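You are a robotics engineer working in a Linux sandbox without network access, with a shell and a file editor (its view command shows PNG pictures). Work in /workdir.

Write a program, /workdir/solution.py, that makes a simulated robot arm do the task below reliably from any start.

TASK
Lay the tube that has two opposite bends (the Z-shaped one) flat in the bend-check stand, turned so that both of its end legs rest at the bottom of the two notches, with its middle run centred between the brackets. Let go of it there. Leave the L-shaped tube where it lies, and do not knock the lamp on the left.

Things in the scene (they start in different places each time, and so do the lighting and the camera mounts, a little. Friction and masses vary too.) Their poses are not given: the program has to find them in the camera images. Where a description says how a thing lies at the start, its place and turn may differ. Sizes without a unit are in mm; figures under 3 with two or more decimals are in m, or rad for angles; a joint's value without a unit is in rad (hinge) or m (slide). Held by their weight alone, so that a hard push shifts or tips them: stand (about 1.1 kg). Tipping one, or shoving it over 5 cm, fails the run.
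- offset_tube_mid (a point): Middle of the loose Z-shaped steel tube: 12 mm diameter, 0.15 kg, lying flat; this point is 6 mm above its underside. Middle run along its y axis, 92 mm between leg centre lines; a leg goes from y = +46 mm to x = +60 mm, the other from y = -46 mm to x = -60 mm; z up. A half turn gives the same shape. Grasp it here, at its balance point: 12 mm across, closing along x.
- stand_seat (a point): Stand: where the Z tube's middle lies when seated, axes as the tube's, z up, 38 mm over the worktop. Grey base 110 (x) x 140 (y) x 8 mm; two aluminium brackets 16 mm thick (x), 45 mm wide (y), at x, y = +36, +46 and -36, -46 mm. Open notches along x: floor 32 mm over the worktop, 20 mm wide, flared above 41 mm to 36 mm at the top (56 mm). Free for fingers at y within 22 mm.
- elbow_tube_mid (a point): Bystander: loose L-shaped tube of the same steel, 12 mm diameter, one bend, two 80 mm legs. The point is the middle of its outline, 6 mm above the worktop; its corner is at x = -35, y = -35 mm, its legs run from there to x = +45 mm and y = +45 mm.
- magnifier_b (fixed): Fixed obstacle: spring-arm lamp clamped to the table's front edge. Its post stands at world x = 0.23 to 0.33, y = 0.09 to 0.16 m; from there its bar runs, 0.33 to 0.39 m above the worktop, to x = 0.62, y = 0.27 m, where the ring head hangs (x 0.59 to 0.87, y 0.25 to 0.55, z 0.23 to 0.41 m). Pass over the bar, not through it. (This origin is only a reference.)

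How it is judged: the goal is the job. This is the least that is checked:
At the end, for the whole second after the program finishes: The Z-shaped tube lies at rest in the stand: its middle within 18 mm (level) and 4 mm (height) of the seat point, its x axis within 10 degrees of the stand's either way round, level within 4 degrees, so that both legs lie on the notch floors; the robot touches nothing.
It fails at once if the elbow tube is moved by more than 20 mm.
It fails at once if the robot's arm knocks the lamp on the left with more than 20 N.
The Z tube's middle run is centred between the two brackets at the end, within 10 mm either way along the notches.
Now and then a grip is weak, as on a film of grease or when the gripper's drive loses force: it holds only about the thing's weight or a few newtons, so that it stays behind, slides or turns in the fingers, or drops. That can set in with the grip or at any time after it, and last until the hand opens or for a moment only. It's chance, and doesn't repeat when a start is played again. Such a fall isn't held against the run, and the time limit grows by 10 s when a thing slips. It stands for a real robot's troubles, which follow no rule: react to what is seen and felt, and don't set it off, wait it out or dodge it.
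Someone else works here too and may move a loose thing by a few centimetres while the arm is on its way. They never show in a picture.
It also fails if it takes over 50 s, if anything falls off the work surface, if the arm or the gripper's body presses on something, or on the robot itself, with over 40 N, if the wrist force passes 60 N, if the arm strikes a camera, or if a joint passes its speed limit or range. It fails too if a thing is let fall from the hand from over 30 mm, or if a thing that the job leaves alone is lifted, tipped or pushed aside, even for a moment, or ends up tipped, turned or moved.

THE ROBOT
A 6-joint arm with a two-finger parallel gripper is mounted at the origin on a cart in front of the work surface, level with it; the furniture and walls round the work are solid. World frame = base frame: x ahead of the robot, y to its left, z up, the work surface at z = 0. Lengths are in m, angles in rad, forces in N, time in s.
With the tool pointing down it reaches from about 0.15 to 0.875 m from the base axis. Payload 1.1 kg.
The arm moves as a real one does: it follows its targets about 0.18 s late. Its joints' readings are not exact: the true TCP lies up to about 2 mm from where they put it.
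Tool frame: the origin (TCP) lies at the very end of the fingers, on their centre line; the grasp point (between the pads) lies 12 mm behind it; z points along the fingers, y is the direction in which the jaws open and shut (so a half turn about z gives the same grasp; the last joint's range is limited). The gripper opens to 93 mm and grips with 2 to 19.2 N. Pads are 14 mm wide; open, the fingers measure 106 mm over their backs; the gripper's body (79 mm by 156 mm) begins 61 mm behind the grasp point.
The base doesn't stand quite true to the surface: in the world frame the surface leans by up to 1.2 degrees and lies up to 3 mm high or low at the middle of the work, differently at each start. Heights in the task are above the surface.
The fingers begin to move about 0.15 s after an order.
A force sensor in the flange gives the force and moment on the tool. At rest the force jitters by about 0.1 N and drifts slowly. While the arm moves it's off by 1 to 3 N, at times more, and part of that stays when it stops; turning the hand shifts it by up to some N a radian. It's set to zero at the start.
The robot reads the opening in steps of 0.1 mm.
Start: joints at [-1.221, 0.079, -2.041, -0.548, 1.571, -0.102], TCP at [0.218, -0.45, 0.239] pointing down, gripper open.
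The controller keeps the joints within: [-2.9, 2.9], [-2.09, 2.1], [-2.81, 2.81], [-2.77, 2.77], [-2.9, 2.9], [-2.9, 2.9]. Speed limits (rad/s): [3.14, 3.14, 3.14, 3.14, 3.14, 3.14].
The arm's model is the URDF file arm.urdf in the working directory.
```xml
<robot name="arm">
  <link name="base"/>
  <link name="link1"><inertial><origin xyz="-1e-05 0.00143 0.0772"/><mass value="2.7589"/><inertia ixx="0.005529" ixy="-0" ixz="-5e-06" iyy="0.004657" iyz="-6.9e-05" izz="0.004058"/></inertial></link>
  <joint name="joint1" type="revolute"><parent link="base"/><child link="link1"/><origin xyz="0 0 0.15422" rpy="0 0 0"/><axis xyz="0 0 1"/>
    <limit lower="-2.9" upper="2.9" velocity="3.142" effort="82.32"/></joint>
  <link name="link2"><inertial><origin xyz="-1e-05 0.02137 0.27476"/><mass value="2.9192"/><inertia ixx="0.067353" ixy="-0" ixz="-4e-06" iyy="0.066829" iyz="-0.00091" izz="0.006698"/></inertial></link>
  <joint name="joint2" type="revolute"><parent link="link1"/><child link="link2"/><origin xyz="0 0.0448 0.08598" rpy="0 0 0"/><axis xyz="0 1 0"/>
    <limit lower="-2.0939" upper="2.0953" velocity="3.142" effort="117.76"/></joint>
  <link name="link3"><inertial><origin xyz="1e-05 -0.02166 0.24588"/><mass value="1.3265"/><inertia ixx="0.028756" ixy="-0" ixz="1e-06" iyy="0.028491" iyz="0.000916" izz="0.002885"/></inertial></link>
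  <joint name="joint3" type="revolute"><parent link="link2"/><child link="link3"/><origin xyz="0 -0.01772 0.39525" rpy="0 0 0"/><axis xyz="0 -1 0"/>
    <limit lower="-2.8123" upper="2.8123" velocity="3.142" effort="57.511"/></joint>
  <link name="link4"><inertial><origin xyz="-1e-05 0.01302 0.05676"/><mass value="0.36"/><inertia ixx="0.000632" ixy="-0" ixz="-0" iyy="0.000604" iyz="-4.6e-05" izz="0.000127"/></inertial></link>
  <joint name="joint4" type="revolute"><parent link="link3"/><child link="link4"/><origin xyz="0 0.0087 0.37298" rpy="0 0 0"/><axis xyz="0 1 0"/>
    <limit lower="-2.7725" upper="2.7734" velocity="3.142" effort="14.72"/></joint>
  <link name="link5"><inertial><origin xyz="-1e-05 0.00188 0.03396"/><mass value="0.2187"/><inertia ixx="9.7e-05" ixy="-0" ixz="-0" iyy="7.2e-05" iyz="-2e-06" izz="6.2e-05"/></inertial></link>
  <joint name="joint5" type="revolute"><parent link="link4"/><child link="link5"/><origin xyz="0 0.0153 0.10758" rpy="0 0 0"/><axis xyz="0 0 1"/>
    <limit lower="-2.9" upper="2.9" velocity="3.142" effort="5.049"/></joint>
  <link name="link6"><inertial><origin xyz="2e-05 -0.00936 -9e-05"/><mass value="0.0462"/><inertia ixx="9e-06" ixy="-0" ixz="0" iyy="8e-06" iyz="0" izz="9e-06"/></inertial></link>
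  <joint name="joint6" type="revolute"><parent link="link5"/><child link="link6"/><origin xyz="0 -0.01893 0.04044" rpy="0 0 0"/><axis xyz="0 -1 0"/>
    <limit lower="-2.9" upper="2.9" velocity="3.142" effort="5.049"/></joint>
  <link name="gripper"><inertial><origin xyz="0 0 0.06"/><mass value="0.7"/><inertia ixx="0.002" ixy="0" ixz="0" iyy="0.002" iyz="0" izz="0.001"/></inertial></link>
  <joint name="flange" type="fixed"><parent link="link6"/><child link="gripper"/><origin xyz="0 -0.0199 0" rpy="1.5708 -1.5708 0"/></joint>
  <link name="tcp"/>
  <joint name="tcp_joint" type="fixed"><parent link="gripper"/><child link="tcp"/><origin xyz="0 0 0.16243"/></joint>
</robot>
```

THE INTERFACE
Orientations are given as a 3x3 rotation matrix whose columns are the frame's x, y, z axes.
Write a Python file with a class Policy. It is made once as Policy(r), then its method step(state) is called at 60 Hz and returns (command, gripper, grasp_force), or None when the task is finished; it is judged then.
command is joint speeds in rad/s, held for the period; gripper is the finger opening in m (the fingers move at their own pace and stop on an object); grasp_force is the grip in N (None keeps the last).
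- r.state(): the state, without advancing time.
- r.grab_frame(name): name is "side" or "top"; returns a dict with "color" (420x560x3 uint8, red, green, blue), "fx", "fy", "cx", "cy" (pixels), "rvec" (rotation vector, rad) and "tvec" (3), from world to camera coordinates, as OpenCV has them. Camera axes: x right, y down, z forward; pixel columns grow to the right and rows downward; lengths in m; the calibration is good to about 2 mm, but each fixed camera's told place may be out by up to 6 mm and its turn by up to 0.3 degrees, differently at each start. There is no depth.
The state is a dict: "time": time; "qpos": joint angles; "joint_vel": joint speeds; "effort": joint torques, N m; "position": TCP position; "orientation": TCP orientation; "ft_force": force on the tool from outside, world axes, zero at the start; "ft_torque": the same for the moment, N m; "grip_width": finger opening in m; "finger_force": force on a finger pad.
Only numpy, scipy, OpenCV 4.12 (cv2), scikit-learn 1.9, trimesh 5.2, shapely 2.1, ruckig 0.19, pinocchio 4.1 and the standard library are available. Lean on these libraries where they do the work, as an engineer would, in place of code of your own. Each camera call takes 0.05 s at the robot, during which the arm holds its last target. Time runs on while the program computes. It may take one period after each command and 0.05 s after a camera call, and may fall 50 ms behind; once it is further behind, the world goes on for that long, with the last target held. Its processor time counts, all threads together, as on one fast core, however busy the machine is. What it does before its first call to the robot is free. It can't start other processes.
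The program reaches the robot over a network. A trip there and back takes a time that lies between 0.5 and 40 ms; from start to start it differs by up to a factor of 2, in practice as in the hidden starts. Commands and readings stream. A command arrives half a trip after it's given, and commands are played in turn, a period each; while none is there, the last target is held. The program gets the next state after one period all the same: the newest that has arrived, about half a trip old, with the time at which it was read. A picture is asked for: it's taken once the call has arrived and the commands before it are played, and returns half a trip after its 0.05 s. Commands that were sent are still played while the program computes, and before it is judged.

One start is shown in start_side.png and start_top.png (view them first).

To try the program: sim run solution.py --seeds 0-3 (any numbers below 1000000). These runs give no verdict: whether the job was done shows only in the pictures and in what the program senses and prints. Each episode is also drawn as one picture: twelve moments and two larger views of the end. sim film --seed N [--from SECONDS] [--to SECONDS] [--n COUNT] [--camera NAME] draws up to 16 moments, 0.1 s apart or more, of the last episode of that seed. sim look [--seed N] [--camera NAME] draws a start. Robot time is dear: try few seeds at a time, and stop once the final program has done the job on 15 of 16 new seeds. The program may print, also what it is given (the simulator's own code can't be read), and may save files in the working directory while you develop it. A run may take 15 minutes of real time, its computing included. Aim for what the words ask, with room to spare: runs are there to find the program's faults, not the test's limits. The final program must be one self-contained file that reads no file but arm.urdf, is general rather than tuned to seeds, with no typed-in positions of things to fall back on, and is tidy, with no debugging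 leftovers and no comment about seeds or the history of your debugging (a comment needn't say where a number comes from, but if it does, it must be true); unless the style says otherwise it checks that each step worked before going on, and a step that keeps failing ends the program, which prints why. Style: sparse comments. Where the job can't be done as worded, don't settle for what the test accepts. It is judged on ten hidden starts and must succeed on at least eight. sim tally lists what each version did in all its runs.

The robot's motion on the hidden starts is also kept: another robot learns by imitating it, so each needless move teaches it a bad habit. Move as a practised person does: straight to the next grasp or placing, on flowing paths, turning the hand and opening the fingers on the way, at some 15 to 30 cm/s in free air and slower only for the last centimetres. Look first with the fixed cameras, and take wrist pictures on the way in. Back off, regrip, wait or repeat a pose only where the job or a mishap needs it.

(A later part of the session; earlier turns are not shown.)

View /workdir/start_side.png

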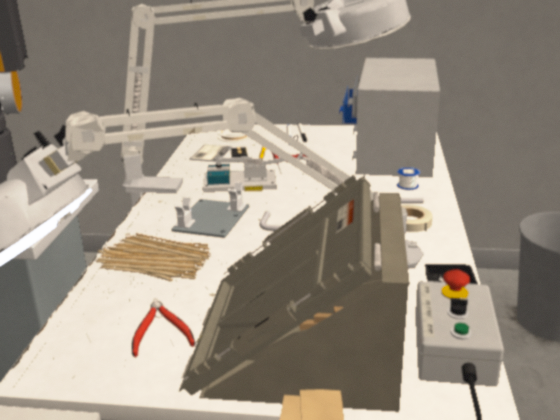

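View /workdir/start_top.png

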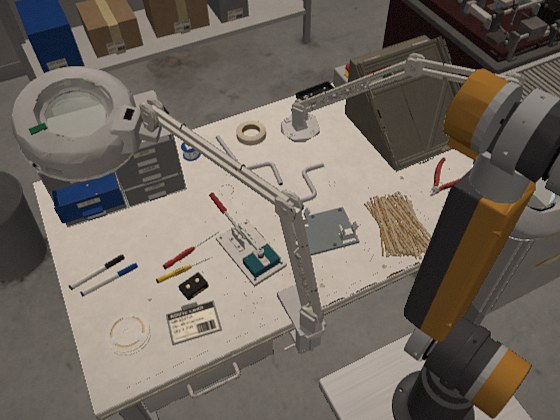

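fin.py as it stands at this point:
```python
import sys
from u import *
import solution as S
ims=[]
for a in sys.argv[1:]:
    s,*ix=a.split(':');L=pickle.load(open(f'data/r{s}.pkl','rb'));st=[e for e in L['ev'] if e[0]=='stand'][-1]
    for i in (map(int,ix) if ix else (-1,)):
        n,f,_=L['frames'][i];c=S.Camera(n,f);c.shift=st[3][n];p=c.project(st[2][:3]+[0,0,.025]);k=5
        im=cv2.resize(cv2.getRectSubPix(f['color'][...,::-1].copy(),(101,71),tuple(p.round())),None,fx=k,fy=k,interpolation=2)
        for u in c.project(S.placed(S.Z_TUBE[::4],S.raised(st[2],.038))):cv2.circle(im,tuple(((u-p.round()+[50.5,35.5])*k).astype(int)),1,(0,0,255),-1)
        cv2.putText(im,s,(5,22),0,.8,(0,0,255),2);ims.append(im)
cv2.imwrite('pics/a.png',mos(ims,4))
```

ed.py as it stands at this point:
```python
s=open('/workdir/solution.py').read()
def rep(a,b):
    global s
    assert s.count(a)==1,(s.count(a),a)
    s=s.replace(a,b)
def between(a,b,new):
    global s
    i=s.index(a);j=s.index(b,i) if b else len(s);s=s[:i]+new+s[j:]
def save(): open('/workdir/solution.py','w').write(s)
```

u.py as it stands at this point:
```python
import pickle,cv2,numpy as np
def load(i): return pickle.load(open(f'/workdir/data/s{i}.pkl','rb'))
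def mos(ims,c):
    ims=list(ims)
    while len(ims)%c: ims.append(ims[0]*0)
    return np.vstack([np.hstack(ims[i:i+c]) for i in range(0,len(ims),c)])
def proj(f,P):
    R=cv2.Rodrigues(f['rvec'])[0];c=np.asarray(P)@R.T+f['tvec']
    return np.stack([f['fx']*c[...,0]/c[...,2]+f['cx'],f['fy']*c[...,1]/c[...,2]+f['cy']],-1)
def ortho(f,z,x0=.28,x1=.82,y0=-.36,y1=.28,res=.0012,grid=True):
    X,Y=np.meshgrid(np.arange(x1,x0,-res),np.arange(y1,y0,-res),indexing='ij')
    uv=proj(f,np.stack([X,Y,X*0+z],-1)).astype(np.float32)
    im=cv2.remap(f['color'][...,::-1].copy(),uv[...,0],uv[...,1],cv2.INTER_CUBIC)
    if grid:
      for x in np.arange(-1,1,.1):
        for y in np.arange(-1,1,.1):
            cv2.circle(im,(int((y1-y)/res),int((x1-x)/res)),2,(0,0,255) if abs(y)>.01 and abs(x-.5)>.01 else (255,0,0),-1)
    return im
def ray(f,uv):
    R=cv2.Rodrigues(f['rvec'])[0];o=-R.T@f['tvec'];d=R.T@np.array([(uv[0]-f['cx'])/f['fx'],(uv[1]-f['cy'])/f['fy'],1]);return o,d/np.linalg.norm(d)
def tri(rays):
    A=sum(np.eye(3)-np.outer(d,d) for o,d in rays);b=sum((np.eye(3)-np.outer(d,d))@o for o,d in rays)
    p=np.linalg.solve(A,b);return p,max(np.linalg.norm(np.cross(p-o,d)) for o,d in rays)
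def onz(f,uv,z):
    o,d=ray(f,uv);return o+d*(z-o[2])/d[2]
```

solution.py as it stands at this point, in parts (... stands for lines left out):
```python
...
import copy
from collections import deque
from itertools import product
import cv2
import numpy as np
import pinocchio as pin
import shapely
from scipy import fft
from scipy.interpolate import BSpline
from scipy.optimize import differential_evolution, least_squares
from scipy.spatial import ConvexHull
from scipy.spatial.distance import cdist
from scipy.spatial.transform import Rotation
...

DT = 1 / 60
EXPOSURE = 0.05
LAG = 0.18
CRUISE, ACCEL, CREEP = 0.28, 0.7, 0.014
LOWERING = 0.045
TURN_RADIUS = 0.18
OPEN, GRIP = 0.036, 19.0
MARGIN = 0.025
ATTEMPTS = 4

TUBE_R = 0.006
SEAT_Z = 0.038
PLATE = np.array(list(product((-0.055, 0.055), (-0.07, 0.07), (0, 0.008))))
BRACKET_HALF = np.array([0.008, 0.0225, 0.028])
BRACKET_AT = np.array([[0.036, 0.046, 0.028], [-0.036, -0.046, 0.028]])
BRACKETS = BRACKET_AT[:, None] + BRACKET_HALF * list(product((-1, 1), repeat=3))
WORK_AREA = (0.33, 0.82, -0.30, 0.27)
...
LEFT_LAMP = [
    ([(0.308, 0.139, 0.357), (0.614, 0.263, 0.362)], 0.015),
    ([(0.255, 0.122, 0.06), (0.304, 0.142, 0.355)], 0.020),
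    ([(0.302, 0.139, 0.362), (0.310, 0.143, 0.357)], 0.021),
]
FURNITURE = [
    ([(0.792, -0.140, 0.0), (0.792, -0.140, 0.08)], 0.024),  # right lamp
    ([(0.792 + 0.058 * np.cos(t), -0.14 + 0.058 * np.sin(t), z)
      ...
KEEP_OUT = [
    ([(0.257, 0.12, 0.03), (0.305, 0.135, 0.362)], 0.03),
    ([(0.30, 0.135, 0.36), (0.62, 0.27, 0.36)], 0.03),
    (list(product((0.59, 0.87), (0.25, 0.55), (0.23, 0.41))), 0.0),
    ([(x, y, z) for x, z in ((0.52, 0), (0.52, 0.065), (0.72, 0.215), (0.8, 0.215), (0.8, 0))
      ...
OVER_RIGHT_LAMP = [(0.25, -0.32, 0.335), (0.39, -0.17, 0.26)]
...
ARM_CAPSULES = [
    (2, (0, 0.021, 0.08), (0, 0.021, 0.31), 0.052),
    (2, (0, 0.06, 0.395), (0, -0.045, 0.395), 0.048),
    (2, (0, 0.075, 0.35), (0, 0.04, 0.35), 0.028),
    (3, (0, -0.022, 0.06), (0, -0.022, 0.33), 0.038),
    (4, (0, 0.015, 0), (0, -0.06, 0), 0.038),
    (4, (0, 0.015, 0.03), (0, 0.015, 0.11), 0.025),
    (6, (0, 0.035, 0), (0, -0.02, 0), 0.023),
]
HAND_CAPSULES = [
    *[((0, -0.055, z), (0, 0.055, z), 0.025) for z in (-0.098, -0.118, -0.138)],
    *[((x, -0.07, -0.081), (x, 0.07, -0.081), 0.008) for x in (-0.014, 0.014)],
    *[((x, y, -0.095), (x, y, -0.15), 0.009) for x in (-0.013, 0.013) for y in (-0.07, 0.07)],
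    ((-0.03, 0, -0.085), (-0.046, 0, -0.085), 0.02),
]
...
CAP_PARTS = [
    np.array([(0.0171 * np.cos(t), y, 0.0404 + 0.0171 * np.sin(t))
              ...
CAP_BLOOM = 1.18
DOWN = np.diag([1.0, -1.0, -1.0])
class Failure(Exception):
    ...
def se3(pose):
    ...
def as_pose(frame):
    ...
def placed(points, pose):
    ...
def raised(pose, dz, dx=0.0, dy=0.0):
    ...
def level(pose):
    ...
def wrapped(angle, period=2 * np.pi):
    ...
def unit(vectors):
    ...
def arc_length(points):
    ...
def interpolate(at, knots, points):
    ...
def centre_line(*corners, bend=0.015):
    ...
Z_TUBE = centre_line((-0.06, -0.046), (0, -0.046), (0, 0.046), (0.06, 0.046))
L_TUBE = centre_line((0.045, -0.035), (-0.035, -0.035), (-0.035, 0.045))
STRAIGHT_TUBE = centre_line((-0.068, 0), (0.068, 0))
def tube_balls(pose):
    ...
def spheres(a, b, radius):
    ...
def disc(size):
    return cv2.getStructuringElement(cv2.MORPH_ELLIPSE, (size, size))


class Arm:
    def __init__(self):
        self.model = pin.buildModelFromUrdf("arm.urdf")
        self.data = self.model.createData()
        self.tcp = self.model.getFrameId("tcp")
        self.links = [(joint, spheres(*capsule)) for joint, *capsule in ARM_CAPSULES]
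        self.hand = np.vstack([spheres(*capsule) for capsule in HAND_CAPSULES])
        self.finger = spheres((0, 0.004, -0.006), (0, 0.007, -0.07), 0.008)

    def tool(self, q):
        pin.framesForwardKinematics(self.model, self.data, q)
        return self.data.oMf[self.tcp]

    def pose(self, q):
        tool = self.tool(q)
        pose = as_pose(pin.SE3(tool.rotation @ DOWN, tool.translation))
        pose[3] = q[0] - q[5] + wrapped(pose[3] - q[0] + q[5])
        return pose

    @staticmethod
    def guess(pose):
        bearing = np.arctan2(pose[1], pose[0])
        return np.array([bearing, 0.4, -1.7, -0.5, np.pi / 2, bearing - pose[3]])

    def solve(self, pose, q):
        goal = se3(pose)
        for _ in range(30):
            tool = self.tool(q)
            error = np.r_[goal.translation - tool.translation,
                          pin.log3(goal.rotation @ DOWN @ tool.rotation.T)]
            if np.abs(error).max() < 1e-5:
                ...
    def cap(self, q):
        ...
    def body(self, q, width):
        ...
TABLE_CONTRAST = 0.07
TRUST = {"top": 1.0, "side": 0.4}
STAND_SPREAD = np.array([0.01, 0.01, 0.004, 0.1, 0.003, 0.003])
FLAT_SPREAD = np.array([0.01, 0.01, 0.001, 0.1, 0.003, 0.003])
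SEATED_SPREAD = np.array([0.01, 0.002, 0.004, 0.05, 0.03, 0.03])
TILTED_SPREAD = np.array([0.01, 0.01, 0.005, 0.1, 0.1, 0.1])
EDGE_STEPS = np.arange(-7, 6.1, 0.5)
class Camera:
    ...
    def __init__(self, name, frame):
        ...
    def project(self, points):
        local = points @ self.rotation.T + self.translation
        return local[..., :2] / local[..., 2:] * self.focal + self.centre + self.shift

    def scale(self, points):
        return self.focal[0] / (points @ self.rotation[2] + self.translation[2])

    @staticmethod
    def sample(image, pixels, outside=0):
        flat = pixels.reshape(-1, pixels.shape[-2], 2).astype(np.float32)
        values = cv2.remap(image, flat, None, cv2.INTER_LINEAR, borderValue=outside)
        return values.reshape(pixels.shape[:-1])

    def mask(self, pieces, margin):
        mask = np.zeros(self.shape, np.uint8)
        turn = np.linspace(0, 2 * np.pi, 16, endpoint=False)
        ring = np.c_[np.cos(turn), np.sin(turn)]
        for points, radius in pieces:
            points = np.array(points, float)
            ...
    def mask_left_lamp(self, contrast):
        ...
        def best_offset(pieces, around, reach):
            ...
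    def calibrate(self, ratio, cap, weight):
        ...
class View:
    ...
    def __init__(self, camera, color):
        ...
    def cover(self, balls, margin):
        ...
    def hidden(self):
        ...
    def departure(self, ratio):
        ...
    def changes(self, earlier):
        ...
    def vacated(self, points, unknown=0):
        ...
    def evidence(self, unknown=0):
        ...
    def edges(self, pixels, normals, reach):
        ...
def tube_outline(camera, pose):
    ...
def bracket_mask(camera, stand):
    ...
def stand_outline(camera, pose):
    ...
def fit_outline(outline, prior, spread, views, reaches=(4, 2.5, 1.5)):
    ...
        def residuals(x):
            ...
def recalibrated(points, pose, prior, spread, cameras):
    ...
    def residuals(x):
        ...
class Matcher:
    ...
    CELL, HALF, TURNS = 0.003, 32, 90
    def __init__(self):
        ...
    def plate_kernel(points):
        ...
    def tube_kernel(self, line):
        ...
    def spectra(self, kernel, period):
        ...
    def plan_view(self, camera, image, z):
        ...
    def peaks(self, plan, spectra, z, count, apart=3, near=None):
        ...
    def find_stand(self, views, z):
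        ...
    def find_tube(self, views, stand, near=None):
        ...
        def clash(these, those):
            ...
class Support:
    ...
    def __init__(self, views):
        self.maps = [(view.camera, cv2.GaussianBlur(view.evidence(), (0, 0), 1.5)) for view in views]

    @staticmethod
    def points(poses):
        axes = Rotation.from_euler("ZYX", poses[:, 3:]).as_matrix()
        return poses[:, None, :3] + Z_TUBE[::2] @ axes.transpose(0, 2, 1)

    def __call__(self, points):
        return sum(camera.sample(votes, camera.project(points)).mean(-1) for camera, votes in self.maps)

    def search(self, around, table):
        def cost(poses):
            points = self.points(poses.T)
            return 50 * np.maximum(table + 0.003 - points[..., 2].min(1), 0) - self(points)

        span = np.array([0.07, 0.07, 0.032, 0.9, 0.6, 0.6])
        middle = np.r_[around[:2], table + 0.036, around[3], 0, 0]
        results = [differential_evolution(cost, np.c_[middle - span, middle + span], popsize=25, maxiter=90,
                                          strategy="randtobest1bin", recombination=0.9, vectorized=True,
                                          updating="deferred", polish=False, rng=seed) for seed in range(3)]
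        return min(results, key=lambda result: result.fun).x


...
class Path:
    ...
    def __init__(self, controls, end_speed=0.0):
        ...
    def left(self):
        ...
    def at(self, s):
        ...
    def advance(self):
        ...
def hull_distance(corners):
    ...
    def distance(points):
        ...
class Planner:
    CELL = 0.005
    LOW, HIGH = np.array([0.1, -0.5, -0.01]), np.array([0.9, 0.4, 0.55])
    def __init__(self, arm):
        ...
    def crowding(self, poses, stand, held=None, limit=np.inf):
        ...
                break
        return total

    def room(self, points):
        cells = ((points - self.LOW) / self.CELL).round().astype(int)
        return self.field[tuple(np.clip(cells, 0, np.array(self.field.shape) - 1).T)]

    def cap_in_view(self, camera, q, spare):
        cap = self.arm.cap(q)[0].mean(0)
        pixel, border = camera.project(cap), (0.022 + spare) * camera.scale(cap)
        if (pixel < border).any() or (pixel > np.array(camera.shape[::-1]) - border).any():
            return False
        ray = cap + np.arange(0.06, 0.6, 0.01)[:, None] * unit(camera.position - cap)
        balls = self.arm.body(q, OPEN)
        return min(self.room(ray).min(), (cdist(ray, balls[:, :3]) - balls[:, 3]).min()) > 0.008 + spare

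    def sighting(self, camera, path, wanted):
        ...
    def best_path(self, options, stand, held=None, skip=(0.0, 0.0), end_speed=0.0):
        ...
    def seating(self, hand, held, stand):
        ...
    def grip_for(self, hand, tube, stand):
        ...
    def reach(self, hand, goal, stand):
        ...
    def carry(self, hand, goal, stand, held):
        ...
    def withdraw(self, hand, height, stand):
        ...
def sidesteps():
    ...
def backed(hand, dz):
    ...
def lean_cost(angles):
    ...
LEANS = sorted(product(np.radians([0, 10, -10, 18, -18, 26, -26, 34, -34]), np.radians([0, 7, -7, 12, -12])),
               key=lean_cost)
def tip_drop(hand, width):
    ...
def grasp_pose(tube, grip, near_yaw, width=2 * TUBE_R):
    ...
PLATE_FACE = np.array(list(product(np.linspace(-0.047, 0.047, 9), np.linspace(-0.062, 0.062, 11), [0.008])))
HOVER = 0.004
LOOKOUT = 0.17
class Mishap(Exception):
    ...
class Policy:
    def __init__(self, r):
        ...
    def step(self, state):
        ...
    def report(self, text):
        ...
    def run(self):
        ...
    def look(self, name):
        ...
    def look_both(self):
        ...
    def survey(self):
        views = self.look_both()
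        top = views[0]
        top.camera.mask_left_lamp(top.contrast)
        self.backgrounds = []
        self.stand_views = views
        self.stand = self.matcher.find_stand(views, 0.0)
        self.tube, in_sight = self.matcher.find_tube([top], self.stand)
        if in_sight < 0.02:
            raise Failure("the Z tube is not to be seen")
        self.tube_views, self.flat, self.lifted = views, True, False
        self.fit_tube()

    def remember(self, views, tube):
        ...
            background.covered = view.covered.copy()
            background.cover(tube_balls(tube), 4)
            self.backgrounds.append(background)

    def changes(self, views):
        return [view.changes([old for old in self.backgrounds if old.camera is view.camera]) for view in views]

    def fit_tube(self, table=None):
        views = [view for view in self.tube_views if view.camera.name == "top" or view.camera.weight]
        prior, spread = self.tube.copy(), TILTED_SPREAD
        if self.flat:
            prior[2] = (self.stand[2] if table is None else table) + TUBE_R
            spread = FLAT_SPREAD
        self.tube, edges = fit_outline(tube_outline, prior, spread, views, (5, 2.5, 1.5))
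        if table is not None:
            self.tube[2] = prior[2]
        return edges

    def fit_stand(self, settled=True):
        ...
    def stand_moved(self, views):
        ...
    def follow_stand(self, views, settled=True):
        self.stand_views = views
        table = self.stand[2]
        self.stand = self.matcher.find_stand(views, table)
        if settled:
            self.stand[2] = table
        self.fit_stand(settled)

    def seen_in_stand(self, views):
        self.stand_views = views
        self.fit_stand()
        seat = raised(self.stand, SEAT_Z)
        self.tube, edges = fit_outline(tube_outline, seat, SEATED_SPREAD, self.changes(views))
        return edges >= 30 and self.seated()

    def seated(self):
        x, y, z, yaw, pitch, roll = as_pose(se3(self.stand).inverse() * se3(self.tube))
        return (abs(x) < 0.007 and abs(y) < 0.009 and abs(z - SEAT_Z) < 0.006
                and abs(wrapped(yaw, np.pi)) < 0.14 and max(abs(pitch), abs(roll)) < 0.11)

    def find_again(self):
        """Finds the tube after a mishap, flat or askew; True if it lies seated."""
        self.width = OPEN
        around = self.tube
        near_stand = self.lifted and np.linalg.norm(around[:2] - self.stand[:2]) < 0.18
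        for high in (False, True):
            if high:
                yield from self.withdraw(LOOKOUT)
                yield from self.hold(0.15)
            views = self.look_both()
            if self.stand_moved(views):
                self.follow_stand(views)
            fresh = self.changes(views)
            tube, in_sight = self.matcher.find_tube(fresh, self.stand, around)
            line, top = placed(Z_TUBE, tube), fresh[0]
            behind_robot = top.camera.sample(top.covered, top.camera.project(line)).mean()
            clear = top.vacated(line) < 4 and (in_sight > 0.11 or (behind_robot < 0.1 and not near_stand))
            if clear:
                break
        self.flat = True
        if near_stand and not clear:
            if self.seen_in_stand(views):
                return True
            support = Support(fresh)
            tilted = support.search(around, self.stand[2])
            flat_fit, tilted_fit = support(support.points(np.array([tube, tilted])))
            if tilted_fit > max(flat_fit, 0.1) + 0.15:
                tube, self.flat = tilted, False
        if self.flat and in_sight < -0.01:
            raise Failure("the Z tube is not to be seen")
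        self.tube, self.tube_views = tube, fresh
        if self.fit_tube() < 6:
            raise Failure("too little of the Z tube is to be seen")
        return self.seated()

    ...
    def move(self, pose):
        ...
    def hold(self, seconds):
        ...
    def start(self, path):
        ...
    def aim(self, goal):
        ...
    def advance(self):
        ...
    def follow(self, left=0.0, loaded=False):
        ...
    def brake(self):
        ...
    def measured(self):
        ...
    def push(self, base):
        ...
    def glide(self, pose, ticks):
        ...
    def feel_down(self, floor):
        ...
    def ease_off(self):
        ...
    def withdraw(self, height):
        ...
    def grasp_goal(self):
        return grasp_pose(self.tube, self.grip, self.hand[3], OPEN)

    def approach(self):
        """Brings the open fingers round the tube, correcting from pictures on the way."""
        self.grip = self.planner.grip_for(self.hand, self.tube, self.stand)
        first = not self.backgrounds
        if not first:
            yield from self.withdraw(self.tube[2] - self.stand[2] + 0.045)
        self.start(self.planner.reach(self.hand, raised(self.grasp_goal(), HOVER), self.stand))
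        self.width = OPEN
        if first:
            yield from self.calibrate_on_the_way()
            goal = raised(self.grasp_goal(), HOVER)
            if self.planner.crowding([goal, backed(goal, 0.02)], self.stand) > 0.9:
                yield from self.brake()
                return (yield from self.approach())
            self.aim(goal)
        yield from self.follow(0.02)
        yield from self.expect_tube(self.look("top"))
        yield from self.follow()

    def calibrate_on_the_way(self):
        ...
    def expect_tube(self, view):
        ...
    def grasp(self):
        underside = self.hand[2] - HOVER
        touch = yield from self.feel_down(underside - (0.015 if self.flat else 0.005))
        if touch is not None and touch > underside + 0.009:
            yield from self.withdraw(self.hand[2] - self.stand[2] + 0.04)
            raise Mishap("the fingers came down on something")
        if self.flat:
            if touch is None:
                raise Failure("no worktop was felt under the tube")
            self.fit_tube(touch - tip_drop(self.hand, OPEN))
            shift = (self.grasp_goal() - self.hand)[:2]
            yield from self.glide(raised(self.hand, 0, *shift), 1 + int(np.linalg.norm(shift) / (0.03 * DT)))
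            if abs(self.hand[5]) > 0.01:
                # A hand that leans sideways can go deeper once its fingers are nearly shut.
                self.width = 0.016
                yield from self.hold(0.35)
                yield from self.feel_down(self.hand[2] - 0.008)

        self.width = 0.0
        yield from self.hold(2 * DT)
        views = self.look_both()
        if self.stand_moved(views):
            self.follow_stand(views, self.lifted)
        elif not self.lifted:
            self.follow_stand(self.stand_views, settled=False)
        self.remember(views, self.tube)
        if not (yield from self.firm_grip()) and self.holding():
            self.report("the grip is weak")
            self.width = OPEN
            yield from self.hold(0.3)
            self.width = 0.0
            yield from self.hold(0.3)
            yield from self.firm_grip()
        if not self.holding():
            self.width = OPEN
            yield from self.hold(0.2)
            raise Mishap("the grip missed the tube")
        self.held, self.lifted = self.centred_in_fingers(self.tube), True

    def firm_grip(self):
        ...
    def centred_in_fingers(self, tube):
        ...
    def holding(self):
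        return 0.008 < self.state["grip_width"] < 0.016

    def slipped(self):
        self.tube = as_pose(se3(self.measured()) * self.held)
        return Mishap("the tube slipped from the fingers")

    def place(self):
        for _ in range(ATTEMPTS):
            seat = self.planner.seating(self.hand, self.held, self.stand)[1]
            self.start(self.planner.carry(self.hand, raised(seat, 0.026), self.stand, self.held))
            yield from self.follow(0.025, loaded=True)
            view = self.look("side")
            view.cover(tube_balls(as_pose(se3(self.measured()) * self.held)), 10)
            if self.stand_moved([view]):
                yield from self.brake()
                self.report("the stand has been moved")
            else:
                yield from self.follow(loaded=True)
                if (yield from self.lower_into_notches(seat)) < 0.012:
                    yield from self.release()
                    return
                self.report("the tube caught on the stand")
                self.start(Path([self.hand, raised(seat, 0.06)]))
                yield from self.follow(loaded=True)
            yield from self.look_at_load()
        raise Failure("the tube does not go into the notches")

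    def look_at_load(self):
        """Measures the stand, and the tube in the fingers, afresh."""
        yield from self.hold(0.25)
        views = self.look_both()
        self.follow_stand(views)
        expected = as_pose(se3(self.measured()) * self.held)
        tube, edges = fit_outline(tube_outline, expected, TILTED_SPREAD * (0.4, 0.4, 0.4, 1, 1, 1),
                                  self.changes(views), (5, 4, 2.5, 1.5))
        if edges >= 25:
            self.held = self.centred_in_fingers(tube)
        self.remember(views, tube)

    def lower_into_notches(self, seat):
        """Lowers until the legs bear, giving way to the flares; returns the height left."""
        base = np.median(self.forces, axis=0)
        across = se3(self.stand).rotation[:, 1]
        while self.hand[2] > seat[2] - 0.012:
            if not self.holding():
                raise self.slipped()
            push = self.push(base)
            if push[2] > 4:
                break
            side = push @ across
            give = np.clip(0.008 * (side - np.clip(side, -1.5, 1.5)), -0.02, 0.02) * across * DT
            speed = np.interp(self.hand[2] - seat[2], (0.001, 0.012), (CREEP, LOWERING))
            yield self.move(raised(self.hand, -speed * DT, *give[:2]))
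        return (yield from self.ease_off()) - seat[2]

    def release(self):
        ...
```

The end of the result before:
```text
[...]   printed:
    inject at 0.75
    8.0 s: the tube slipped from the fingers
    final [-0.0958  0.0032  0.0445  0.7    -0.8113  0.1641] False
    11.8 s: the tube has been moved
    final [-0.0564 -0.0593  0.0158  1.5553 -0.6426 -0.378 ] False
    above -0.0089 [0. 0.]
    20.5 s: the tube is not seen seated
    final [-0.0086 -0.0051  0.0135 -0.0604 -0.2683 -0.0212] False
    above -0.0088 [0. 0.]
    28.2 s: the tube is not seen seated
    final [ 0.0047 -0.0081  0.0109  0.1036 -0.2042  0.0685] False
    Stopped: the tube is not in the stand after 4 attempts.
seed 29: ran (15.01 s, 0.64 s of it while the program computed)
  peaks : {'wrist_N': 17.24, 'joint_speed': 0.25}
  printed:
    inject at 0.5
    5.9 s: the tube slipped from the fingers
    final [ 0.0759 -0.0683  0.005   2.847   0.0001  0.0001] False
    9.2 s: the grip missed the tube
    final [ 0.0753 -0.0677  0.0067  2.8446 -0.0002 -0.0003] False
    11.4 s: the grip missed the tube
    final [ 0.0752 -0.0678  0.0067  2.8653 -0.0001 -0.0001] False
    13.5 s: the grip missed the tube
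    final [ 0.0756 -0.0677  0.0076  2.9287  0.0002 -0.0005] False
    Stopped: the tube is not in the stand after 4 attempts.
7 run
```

```bash
cd /workdir; python - <<'E'
import pickle,numpy as np
np.set_printoptions(precision=4,suppress=True,linewidth=150)
for s in (23,28,29):
    L=pickle.load(open(f'data/r{s}.pkl','rb'));print(s,[(i,n[0],round(st['time'],1)) for i,(n,f,st) in enumerate(L['frames'])])
    for e in L['ev']:
        if e[0] in('tube','held'):print('  ',e[:3])
L=pickle.load(open('data/r29.pkl','rb'))
for st,h,w in L['steps'][::4]:
    if 8<st['time']<9.3: print('%.3f'%st['time'],h,st['position'][2].round(4),st['ft_force'].round(1),'%.1f %.1f'%(st['grip_width']*1e3,st['finger_force']))
E
python fin.py 23:9:10:11:12:-1 25:-1 28:9:10:13:14:15:16:21:22:23:24 29:7:8:9:10
```

View /workdir/pics/a.png

```text
23 [(0, 't', 0.1), (1, 's', 0.3), (2, 't', 3.3), (3, 's', 3.6), (4, 't', 3.9), (5, 's', 4.0), (6, 't', 4.6), (7, 't', 5.7), (8, 's', 5.8), (9, 't', 7.3), (10, 's', 7.5), (11, 't', 8.5), (12, 's', 8.6), (13, 't', 10.3), (14, 't', 11.5), (15, 's', 11.5), (16, 's', 13.6), (17, 't', 16.5), (18, 's', 16.6)]
   ('tube', 2, array([ 0.6909, -0.1071,  0.0122,  0.2971, -0.    , -0.    ]))
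   ('tube', 4, array([ 0.701 , -0.0994,  0.0072,  0.3019, -0.    , -0.0001]))
   ('tube', 6, array([ 0.7208, -0.0815,  0.0072,  0.2937,  0.0001,  0.0001]))
   ('tube', 7, array([ 0.7181, -0.079 ,  0.0109,  0.2909,  0.0001,  0.0001]))
   ('held', 9, array([-0.0013, -0.0004,  0.0046,  1.5693,  0.0017,  0.1753,  0.0114]))
   ('tube', 13, array([ 0.6043, -0.0247,  0.0575,  1.4035,  0.7303,  0.7141]))
   ('held', 16, array([-0.0015, -0.    ,  0.0043,  1.649 ,  0.992 ,  0.1016,  0.0114]))
28 [(0, 't', 0.1), (1, 's', 0.1), (2, 't', 3.9), (3, 's', 4.2), (4, 't', 4.4), (5, 't', 6.4), (6, 's', 6.4), (7, 't', 8.0), (8, 's', 8.1), (9, 't', 9.1), (10, 's', 9.2), (11, 't', 11.7), (12, 't', 11.9), (13, 's', 11.9), (14, 't', 13.2), (15, 's', 13.2), (16, 't', 14.8), (17, 't', 16.0), (18, 's', 16.0), (19, 's', 17.6), (20, 't', 20.5), (21, 's', 20.6), (22, 't', 20.6), (23, 's', 20.7), (24, 't', 21.6), (25, 's', 21.7), (26, 't', 23.1), (27, 't', 24.2), (28, 's', 24.2), (29, 's', 25.3), (30, 't', 28.2), (31, 's', 28.3), (32, 't', 28.4), (33, 's', 28.4), (34, 't', 29.4), (35, 's', 29.4)]
   ('tube', 2, array([ 0.6914,  0.1557,  0.0053,  2.8055,  0.    , -0.0002]))
   ('tube', 4, array([ 0.6864,  0.1494,  0.008 ,  2.8008, -0.0002,  0.    ]))
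   ('tube', 5, array([ 0.684 ,  0.1485,  0.0106,  2.7991,  0.    , -0.0003]))
   ('held', 7, array([-0.0003,  0.0008,  0.0045,  1.5691,  0.1194,  0.0006,  0.0111]))
   ('tube', 11, array([ 0.5408, -0.019 ,  0.0463,  3.5356, -0.8113,  0.1641]))
   ('tube', 16, array([ 0.5222,  0.0524,  0.0176,  4.3908, -0.6426, -0.378 ]))
   ('held', 19, array([-0.0018, -0.0006,  0.0039, -1.683 , -0.5477,  0.1767,  0.0153]))
   ('tube', 26, array([ 0.462 ,  0.0202,  0.0152,  2.8687, -0.2683, -0.0212]))
   ('held', 29, array([ 0.0003, -0.0011,  0.0055, -1.5651, -0.2708, -0.0209,  0.0116]))
   ('tube', 36, array([ 0.4502,  0.0257,  0.013 ,  3.0287, -0.2042,  0.0685]))
29 [(0, 't', 0.1), (1, 's', 0.1), (2, 't', 2.8), (3, 's', 3.0), (4, 't', 3.3), (5, 't', 4.6), (6, 's', 4.7), (7, 't', 5.9), (8, 's', 6.0), (9, 't', 7.0), (10, 's', 7.0), (11, 't', 8.2), (12, 't', 8.8), (13, 's', 8.9), (14, 't', 9.3), (15, 's', 9.3), (16, 't', 10.3), (17, 't', 11.0), (18, 's', 11.0), (19, 't', 11.5), (20, 's', 11.5), (21, 't', 12.4), (22, 't', 13.1), (23, 's', 13.1), (24, 't', 13.6), (25, 's', 13.6)]
   ('tube', 2, array([ 0.6026, -0.1028,  0.0076,  0.2959,  0.0001, -0.    ]))
   ('tube', 4, array([ 0.6055, -0.1112,  0.0126,  0.2983,  0.0001, -0.0001]))
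   ('tube', 5, array([ 0.6044, -0.1111,  0.0101,  0.2978,  0.    ,  0.0001]))
   ('held', 7, array([-0.0008, -0.0009,  0.0059,  1.5706,  0.0015,  0.0016,  0.0114]))
   ('tube', 11, array([ 0.5723, -0.082 ,  0.0083,  2.8407,  0.0001,  0.0001]))
   ('tube', 12, array([ 0.5722, -0.0819,  0.0172,  2.8401, -0.0009,  0.0004]))
   ('tube', 16, array([ 0.5718, -0.0814,  0.0099,  2.8383, -0.0002, -0.0003]))
   ('tube', 17, array([ 0.5719, -0.0813,  0.0171,  2.8467,  0.0002, -0.0017]))
   ('tube', 21, array([ 0.5716, -0.0815,  0.01  ,  2.8591, -0.0001, -0.0001]))
   ('tube', 22, array([ 0.5716, -0.0814,  0.0171,  2.8629, -0.0002, -0.0005]))
   ('tube', 26, array([ 0.572 , -0.0814,  0.0109,  2.9225,  0.0002, -0.0005]))
8.050 [ 0.5723 -0.082   0.0353 -1.8717  0.      0.    ] 0.0805 [ 2.9 -2.9  0.8] 36.0 0.0
8.117 [ 0.5723 -0.082   0.0267 -1.8717  0.      0.    ] 0.0637 [ 2.3 -3.3 -0.1] 36.0 0.0
8.242 [ 0.5723 -0.082   0.0204 -1.8717  0.      0.    ] 0.0388 [ 1.  -3.  -0.5] 36.0 0.0
8.308 [ 0.5723 -0.082   0.0158 -1.8717  0.      0.    ] 0.0306 [ 1.5 -3.3  0.1] 36.0 0.0
8.375 [ 0.5723 -0.082   0.0124 -1.8717  0.      0.    ] 0.0256 [ 1.2 -3.2 -0.2] 36.0 0.0
8.442 [ 0.5723 -0.082   0.0099 -1.8717  0.      0.    ] 0.0213 [ 1.4 -3.3  0.6] 36.0 0.0
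8.508 [ 0.5723 -0.082   0.0081 -1.8717  0.      0.    ] 0.0172 [ 0.8 -3.3 -0.5] 36.0 0.0
8.575 [ 0.5723 -0.082   0.0068 -1.8717  0.      0.    ] 0.0138 [ 1.1 -1.6  0.4] 36.0 0.0
8.642 [ 0.5723 -0.082   0.0088 -1.8717  0.      0.    ] 0.0112 [-1.6 -2.3  6.7] 36.0 4.4
8.708 [ 0.5722 -0.0819  0.0116 -1.8717  0.      0.    ] 0.0112 [-2.1 -0.  12.8] 36.0 6.2
8.892 [ 0.5722 -0.0819  0.0116 -1.8717  0.      0.    ] 0.0113 [-2.7 -1.8  5.5] 33.9 2.6
8.958 [ 0.5722 -0.0819  0.0116 -1.8717  0.      0.    ] 0.0113 [-0.6 -2.4  2.7] 19.9 1.4
9.025 [ 0.5722 -0.0819  0.0116 -1.8717  0.      0.    ] 0.0112 [ 0.7 -3.7  2.2] 7.2 15.8
9.092 [ 0.5722 -0.0819  0.0116 -1.8717  0.      0.    ] 0.0116 [-0.1 -3.   3.4] 5.7 14.2
9.158 [ 0.5722 -0.0819  0.0116 -1.8717  0.      0.    ] 0.0131 [-2.2 -2.  12.7] 2.1 7.6
```

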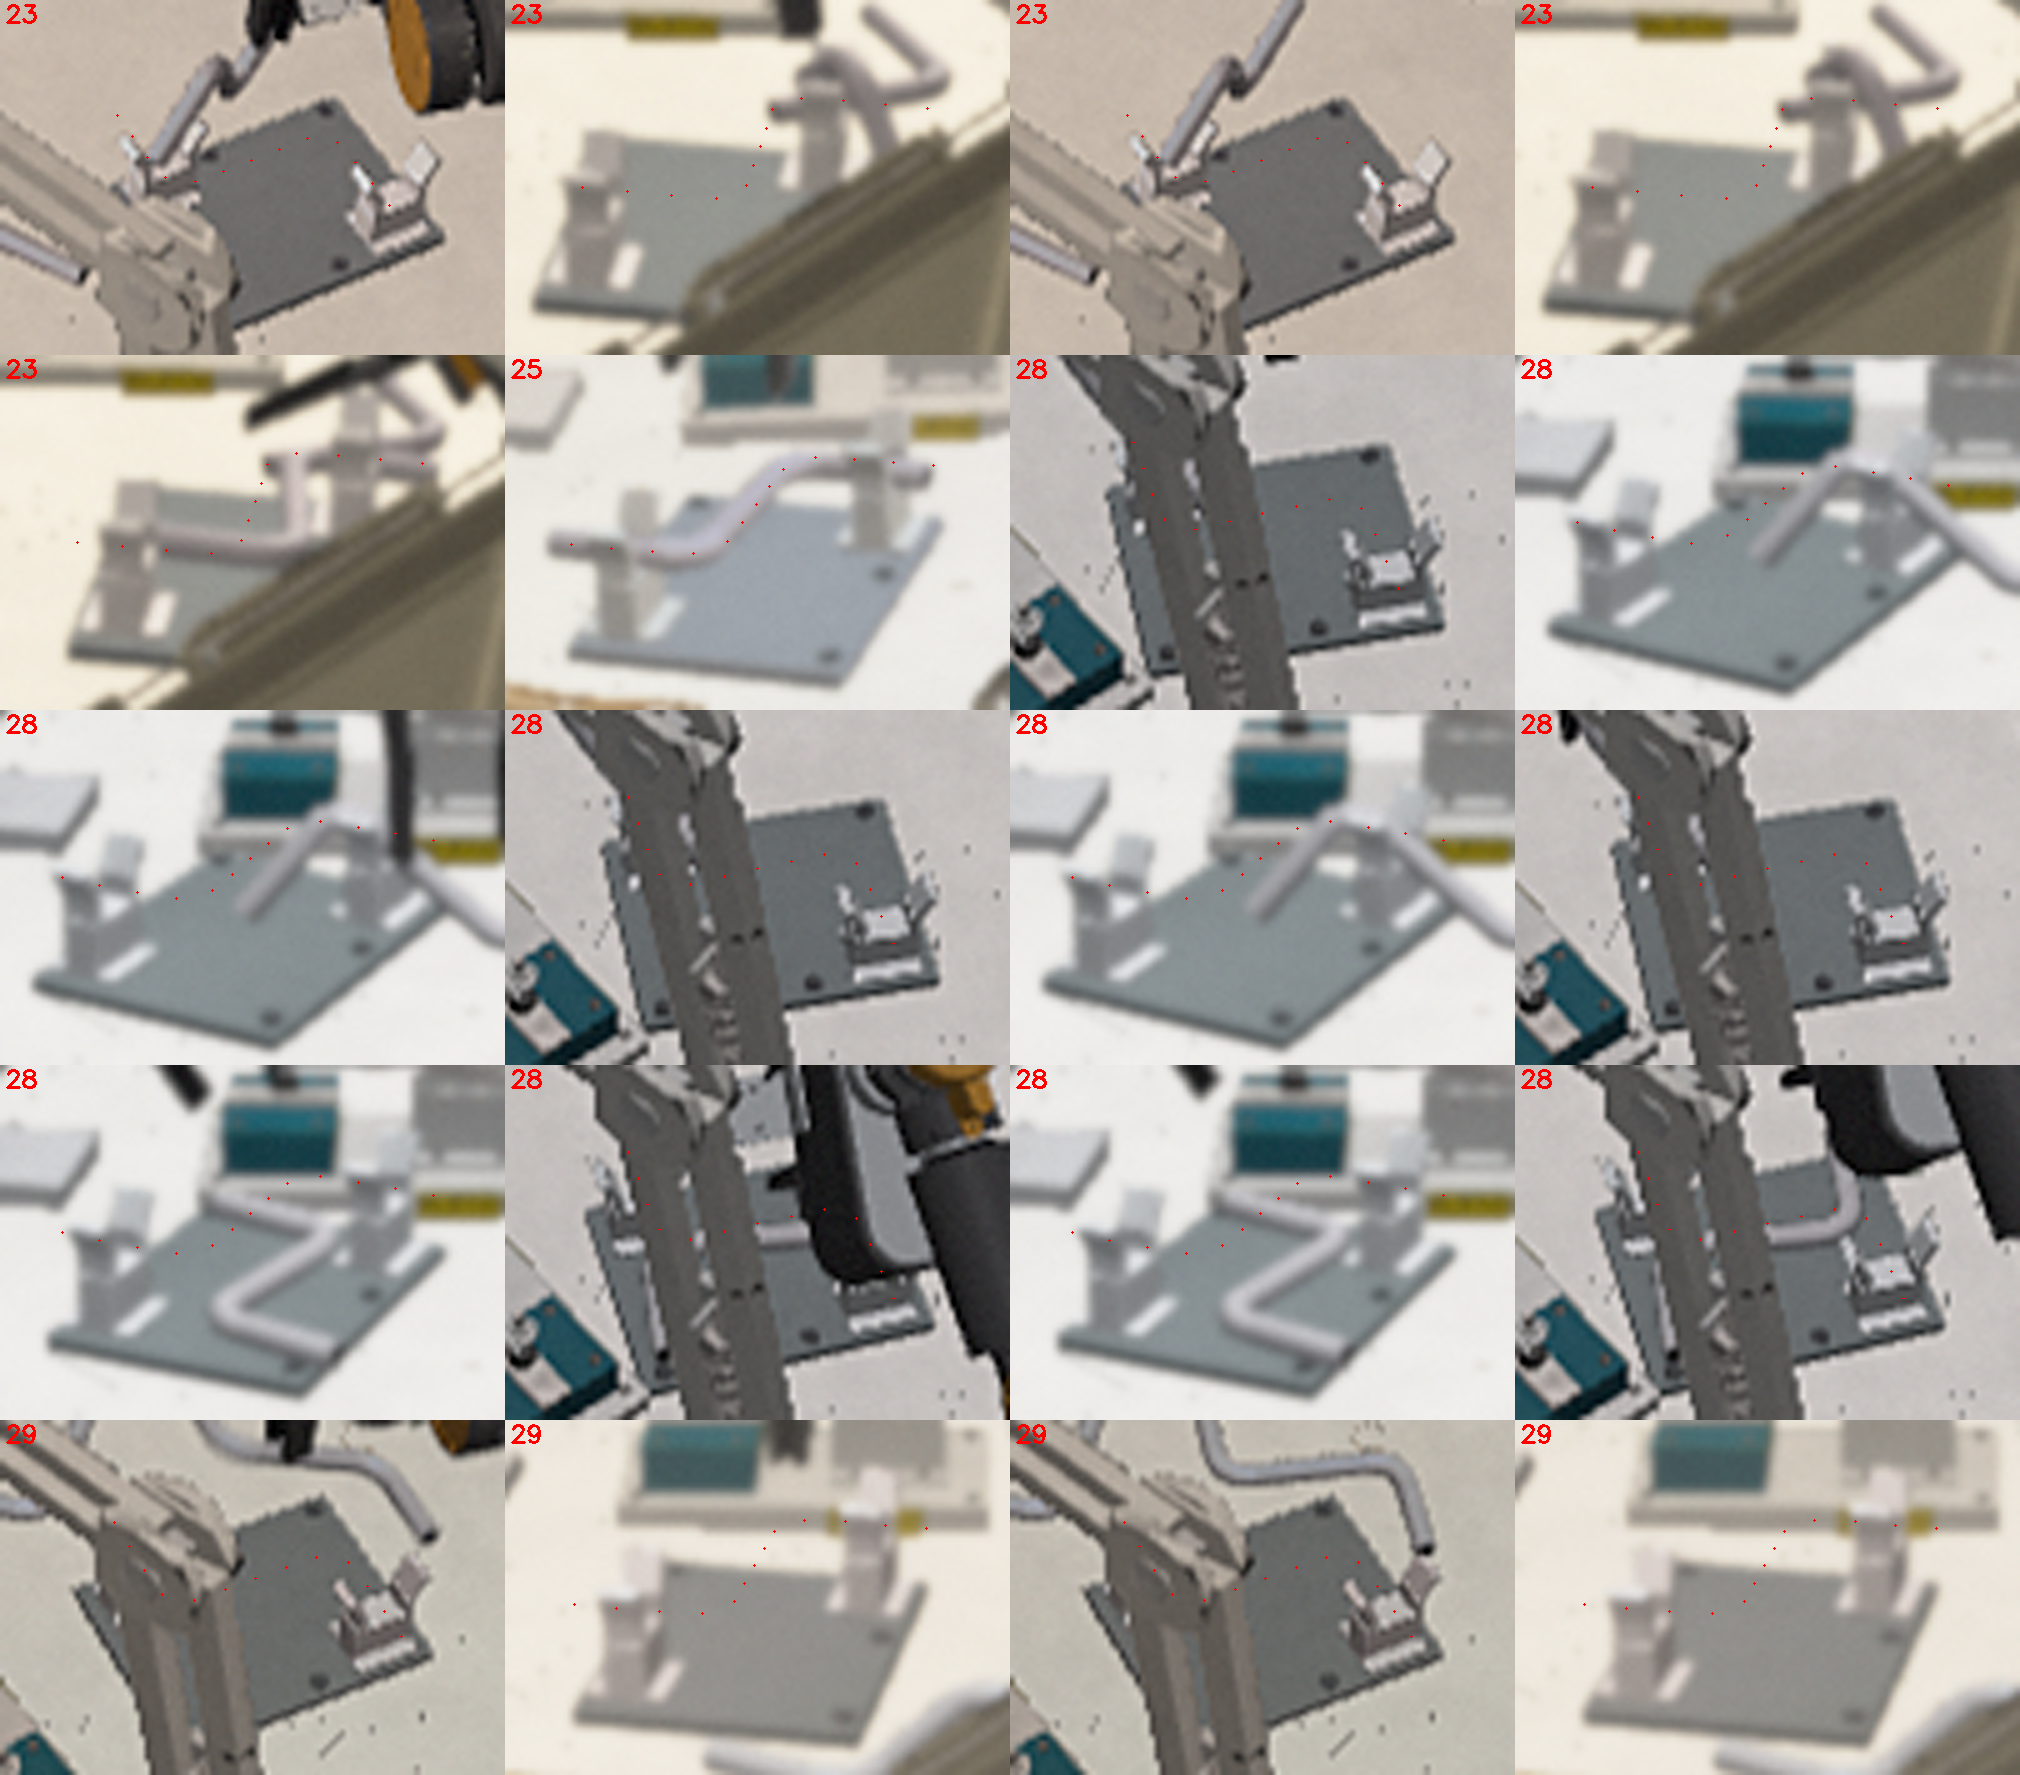

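```bash
cd /workdir; python - <<'E'
from ed import *
between("    def seen_in_stand","    def seated",'''    def seen_in_stand(self, views):
        self.stand_views = views
        self.fit_stand()
        fresh = self.changes(views)
        support = Support(fresh)
        along = np.arange(-0.03, 0.031, 0.002)[:, None] * se3(self.stand).rotation[:, 0]
        seats = raised(self.stand, SEAT_Z) + np.pad(along, ((0, 0), (0, 3)))
        seat = seats[support(seats).argmax()]
        self.tube, edges = fit_outline(tube_outline, seat, SEATED_SPREAD, fresh)
        return edges >= 25 and support([self.tube])[0] > 0.15 and self.seated()

''')
between("    def __call__(self, points):","    def search",'''    def __call__(self, poses):
        points = self.points(np.asarray(poses))
        return sum(camera.sample(votes, camera.project(points)).mean(-1) for camera, votes in self.maps)

''')
rep('''            points = self.points(poses.T)
            return 50 * np.maximum(table + 0.003 - points[..., 2].min(1), 0) - self(points)
''','''            sunk = table + 0.003 - self.points(poses.T)[..., 2].min(1)
            return 50 * np.maximum(sunk, 0) - self(poses.T)
''')
rep("support(support.points(np.array([tube, tilted])))","support([tube, tilted])")
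rep("0.032, 0.9, 0.6, 0.6])","0.032, 1.0, 0.9, 0.8])")
# opening and worktop height
rep("OPEN, GRIP = 0.036, 19.0","OPEN, NARROW, GRIP = 0.036, 0.023, 19.0")
rep("self.tube_views, self.flat, self.lifted = views, True, False","self.tube_views, self.flat, self.lifted = views, True, False")
rep('''        self.backgrounds = []
''','''        self.backgrounds, self.felt, self.cramped = [], None, False
''')
rep("prior[2] = (self.stand[2] if table is None else table) + TUBE_R","prior[2] = (self.worktop(prior) if table is None else table) + TUBE_R")
rep('''    def fit_tube(self''','''    def worktop(self, pose):
        """Its height under a pose, from the stand and from where it has been felt."""
        known = np.array([self.stand[:3]] + ([] if self.felt is None else [self.felt]))
        return np.average(known[:, 2], weights=1 / (0.001 + cdist(known[:, :2], [pose[:2]])[:, 0] ** 2))

    def fit_tube(self''')
rep("return grasp_pose(self.tube, self.grip, self.hand[3], OPEN)","return grasp_pose(self.tube, self.grip, self.hand[3], self.width)")
rep('''        self.start(self.planner.reach(self.hand, raised(self.grasp_goal(), HOVER), self.stand))
        self.width = OPEN
''','''        self.width = OPEN
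        if not first and (self.cramped or self.planner.finger_on_plate(self.grasp_goal(), self.stand)):
            self.width = NARROW
        self.start(self.planner.reach(self.hand, raised(self.grasp_goal(), HOVER), self.stand))
''')
rep('''    def cap_in_view''','''    @staticmethod
    def finger_on_plate(hand, stand):
        tips = np.array(list(product((-0.008, 0.008), (-OPEN / 2 - 0.008, OPEN / 2 + 0.008), [0.0])))
        local = placed(tips, as_pose(se3(stand).inverse() * se3(hand)))
        return (np.abs(local) < PLATE[-1]).all(1).any()

    def cap_in_view''')
rep('''        if touch is not None and touch > underside + 0.009:
''','''        if touch is not None and touch > underside + (0.009 if self.felt is None else 0.0055):
            self.cramped = True
''')
rep('''            self.fit_tube(touch - tip_drop(self.hand, OPEN))
''','''            self.felt = np.r_[self.hand[:2], touch - tip_drop(self.hand, self.width)]
            self.fit_tube(self.felt[2])
''')
rep('''            self.width = OPEN
            yield from self.hold(0.3)
''','''            self.width = NARROW
            yield from self.hold(0.3)
''')
rep('''            self.width = OPEN
            yield from self.hold(0.2)
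''','''            self.width = NARROW
            yield from self.hold(0.2)
            yield from self.withdraw(self.hand[2] - self.stand[2] + 0.04)
''')
rep('''    def place(self):
''','''    def place(self):
        if not self.flat:
            self.start(self.planner.withdraw(self.hand, 0.06, self.stand))
            yield from self.follow(loaded=True)
            yield from self.look_at_load()
''')
rep('''                if (yield from self.lower_into_notches(seat)) < 0.012:''','''                if -0.008 < (yield from self.lower_into_notches(seat)) < 0.012:''')
rep("while self.hand[2] > seat[2] - 0.012:","while self.hand[2] > seat[2] - 0.014:")
rep('"the tube caught on the stand"','"the tube did not reach the notch floors"')
rep('''        tube, edges = fit_outline(tube_outline, expected, TILTED_SPREAD * (0.4, 0.4, 0.4, 1, 1, 1),
                                  self.changes(views), (5, 4, 2.5, 1.5))
''','''        fresh = self.changes(views)
        rough = Support(fresh).search(expected, (0.008, 0.008, 0.008, 0.25, 0.5, 0.5), self.stand[2])
        tube, edges = fit_outline(tube_outline, rough, TILTED_SPREAD, fresh)
''')
rep("def search(self, around, table):","def search(self, middle, span, table):")
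between("        span = np.array([0.07","        results =","")
rep("tilted = support.search(around, self.stand[2])","middle = np.r_[around[:2], self.stand[2] + 0.036, around[3], 0, 0]\n            tilted = support.search(middle, (0.07, 0.07, 0.032, 1.0, 0.9, 0.8), self.stand[2])")
save()
E
cat > fcheck.py <<'E'
import sys
from u import *
import solution as S
np.set_printoptions(precision=4,suppress=True,linewidth=150)
class R:
    def grab_frame(s,n): s.f=s.q.pop(0);assert s.f[0]==n;return s.f[1]
    def state(s): return s.f[2]
r=R();P=S.Policy(r);fo=S.fit_outline;log=[]
def f(*a,**k):
    x=fo(*a,**k);log.append(x[1]);return x
S.fit_outline=f
for s in sys.argv[1:]:
    L=pickle.load(open(f'data/r{s}.pkl','rb'));F=L['frames'];E=L['ev'];P.cameras={};P.state=F[0][2];r.q=F[:2];P.survey()
    for n in P.cameras:P.cameras[n].shift=E[-1][3][n];P.cameras[n].weight=99
    P.remember(P.tube_views,[e for e in E if e[0]=='tube'][1][2])
    h=[i for i,e in enumerate(E) if e[0]=='held'][-1];r.q=F[E[h][1]-2:]
    if r.q[0][0]=='top':P.remember(P.look_both(),[e for e in E[:h] if e[0]=='tube'][-1][2])
    P.stand=[e for e in E if e[0]=='stand'][-1][2];r.q=F[-2:];V=P.look_both();ok=P.seen_in_stand(V)
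    print(s,ok,log[-1],'%.2f'%S.Support(P.changes(V))([P.tube])[0],S.as_pose(S.se3(P.stand).inverse()*S.se3(P.tube)))
E
OMP_NUM_THREADS=1 python fcheck.py $(seq 0 30)
```

```text
0 True 68 0.82 [ 0.0026 -0.0016  0.0361 -0.0152 -0.0115  0.0157]
1 True 114 0.95 [-0.0005  0.0038  0.035  -0.0186  0.0041 -0.0062]
2 True 155 1.35 [-0.0019  0.0004  0.0377 -0.0161  0.0086  0.0025]
3 True 70 0.94 [ 0.0011  0.0021  0.0369  0.0095 -0.0114 -0.0282]
4 True 85 1.17 [-0.0022 -0.003   0.0365 -0.0086 -0.0112  0.0031]
5 True 87 1.36 [-0.0013  0.0018  0.0367  0.0243  0.0015  0.0006]
6 True 85 1.19 [ 0.0001 -0.0026  0.0364  0.0003  0.0194 -0.0228]
7 True 108 1.08 [-0.0016 -0.0005  0.0372 -0.001   0.007  -0.0072]
8 True 89 1.20 [ 0.0002  0.0001  0.0373 -0.0124 -0.0259  0.0151]
9 True 93 1.01 [-0.0008 -0.0007  0.0385 -0.0222  0.0075 -0.0072]
10 True 101 0.86 [-0.0009 -0.0035  0.0358 -0.0143 -0.0091 -0.0023]
11 True 108 1.15 [-0.0021  0.004   0.0368 -0.017   0.0189  0.0112]
12 True 71 1.03 [ 0.0011 -0.0002  0.037  -0.001  -0.0064  0.0093]
13 True 162 1.32 [ 0.0006 -0.0012  0.0392  0.0035 -0.0109  0.0078]
14 True 95 1.02 [ 0.0013 -0.0061  0.0399  0.0164 -0.0153 -0.0186]
15 True 76 1.07 [-0.0002  0.0007  0.0374  0.008   0.0082 -0.0111]
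16 True 84 1.17 [-0.0015 -0.001   0.0362 -0.0121 -0.0048  0.0164]
17 True 117 1.05 [ 0.0018  0.0025  0.0365 -0.0161 -0.0052  0.0181]
18 True 125 1.25 [-0.0021 -0.0028  0.0355 -0.0178  0.0073 -0.0188]
19 True 71 0.82 [-0.0015 -0.0027  0.0355  0.002   0.0156  0.007 ]
20 True 71 0.86 [ 0.0021 -0.0025  0.0388  0.0036 -0.0132 -0.047 ]
21 True 81 0.93 [ 0.0011 -0.0023  0.0364 -0.0022 -0.0154  0.0133]
22 True 44 0.75 [ 0.0021 -0.0004  0.0382 -0.0018 -0.0152  0.0078]
23 False 49 0.70 [ 0.0251  0.0013  0.0363  0.1241  0.0206 -0.125 ]
24 True 127 1.27 [ 0.0011 -0.0009  0.0382 -0.0404 -0.0224  0.0012]
25 True 68 1.04 [ 0.0046  0.0022  0.0362 -0.0814  0.0232  0.0236]
26 True 67 0.86 [ 0.0013  0.0009  0.0361 -0.0004 -0.0005 -0.0094]
27 True 88 1.07 [-0.0003 -0.0013  0.0361 -0.0073  0.003  -0.0053]
28 False 27 0.44 [ 0.0199  0.0029  0.0379  0.0362  0.0153 -0.0648]
29 False 22 -0.06 [ 0.0274  0.0003  0.0384  0.0172 -0.0115  0.007 ]
30 True 81 1.04 [ 0.0004  0.0009  0.0359 -0.01   -0.0433  0.0003]
```

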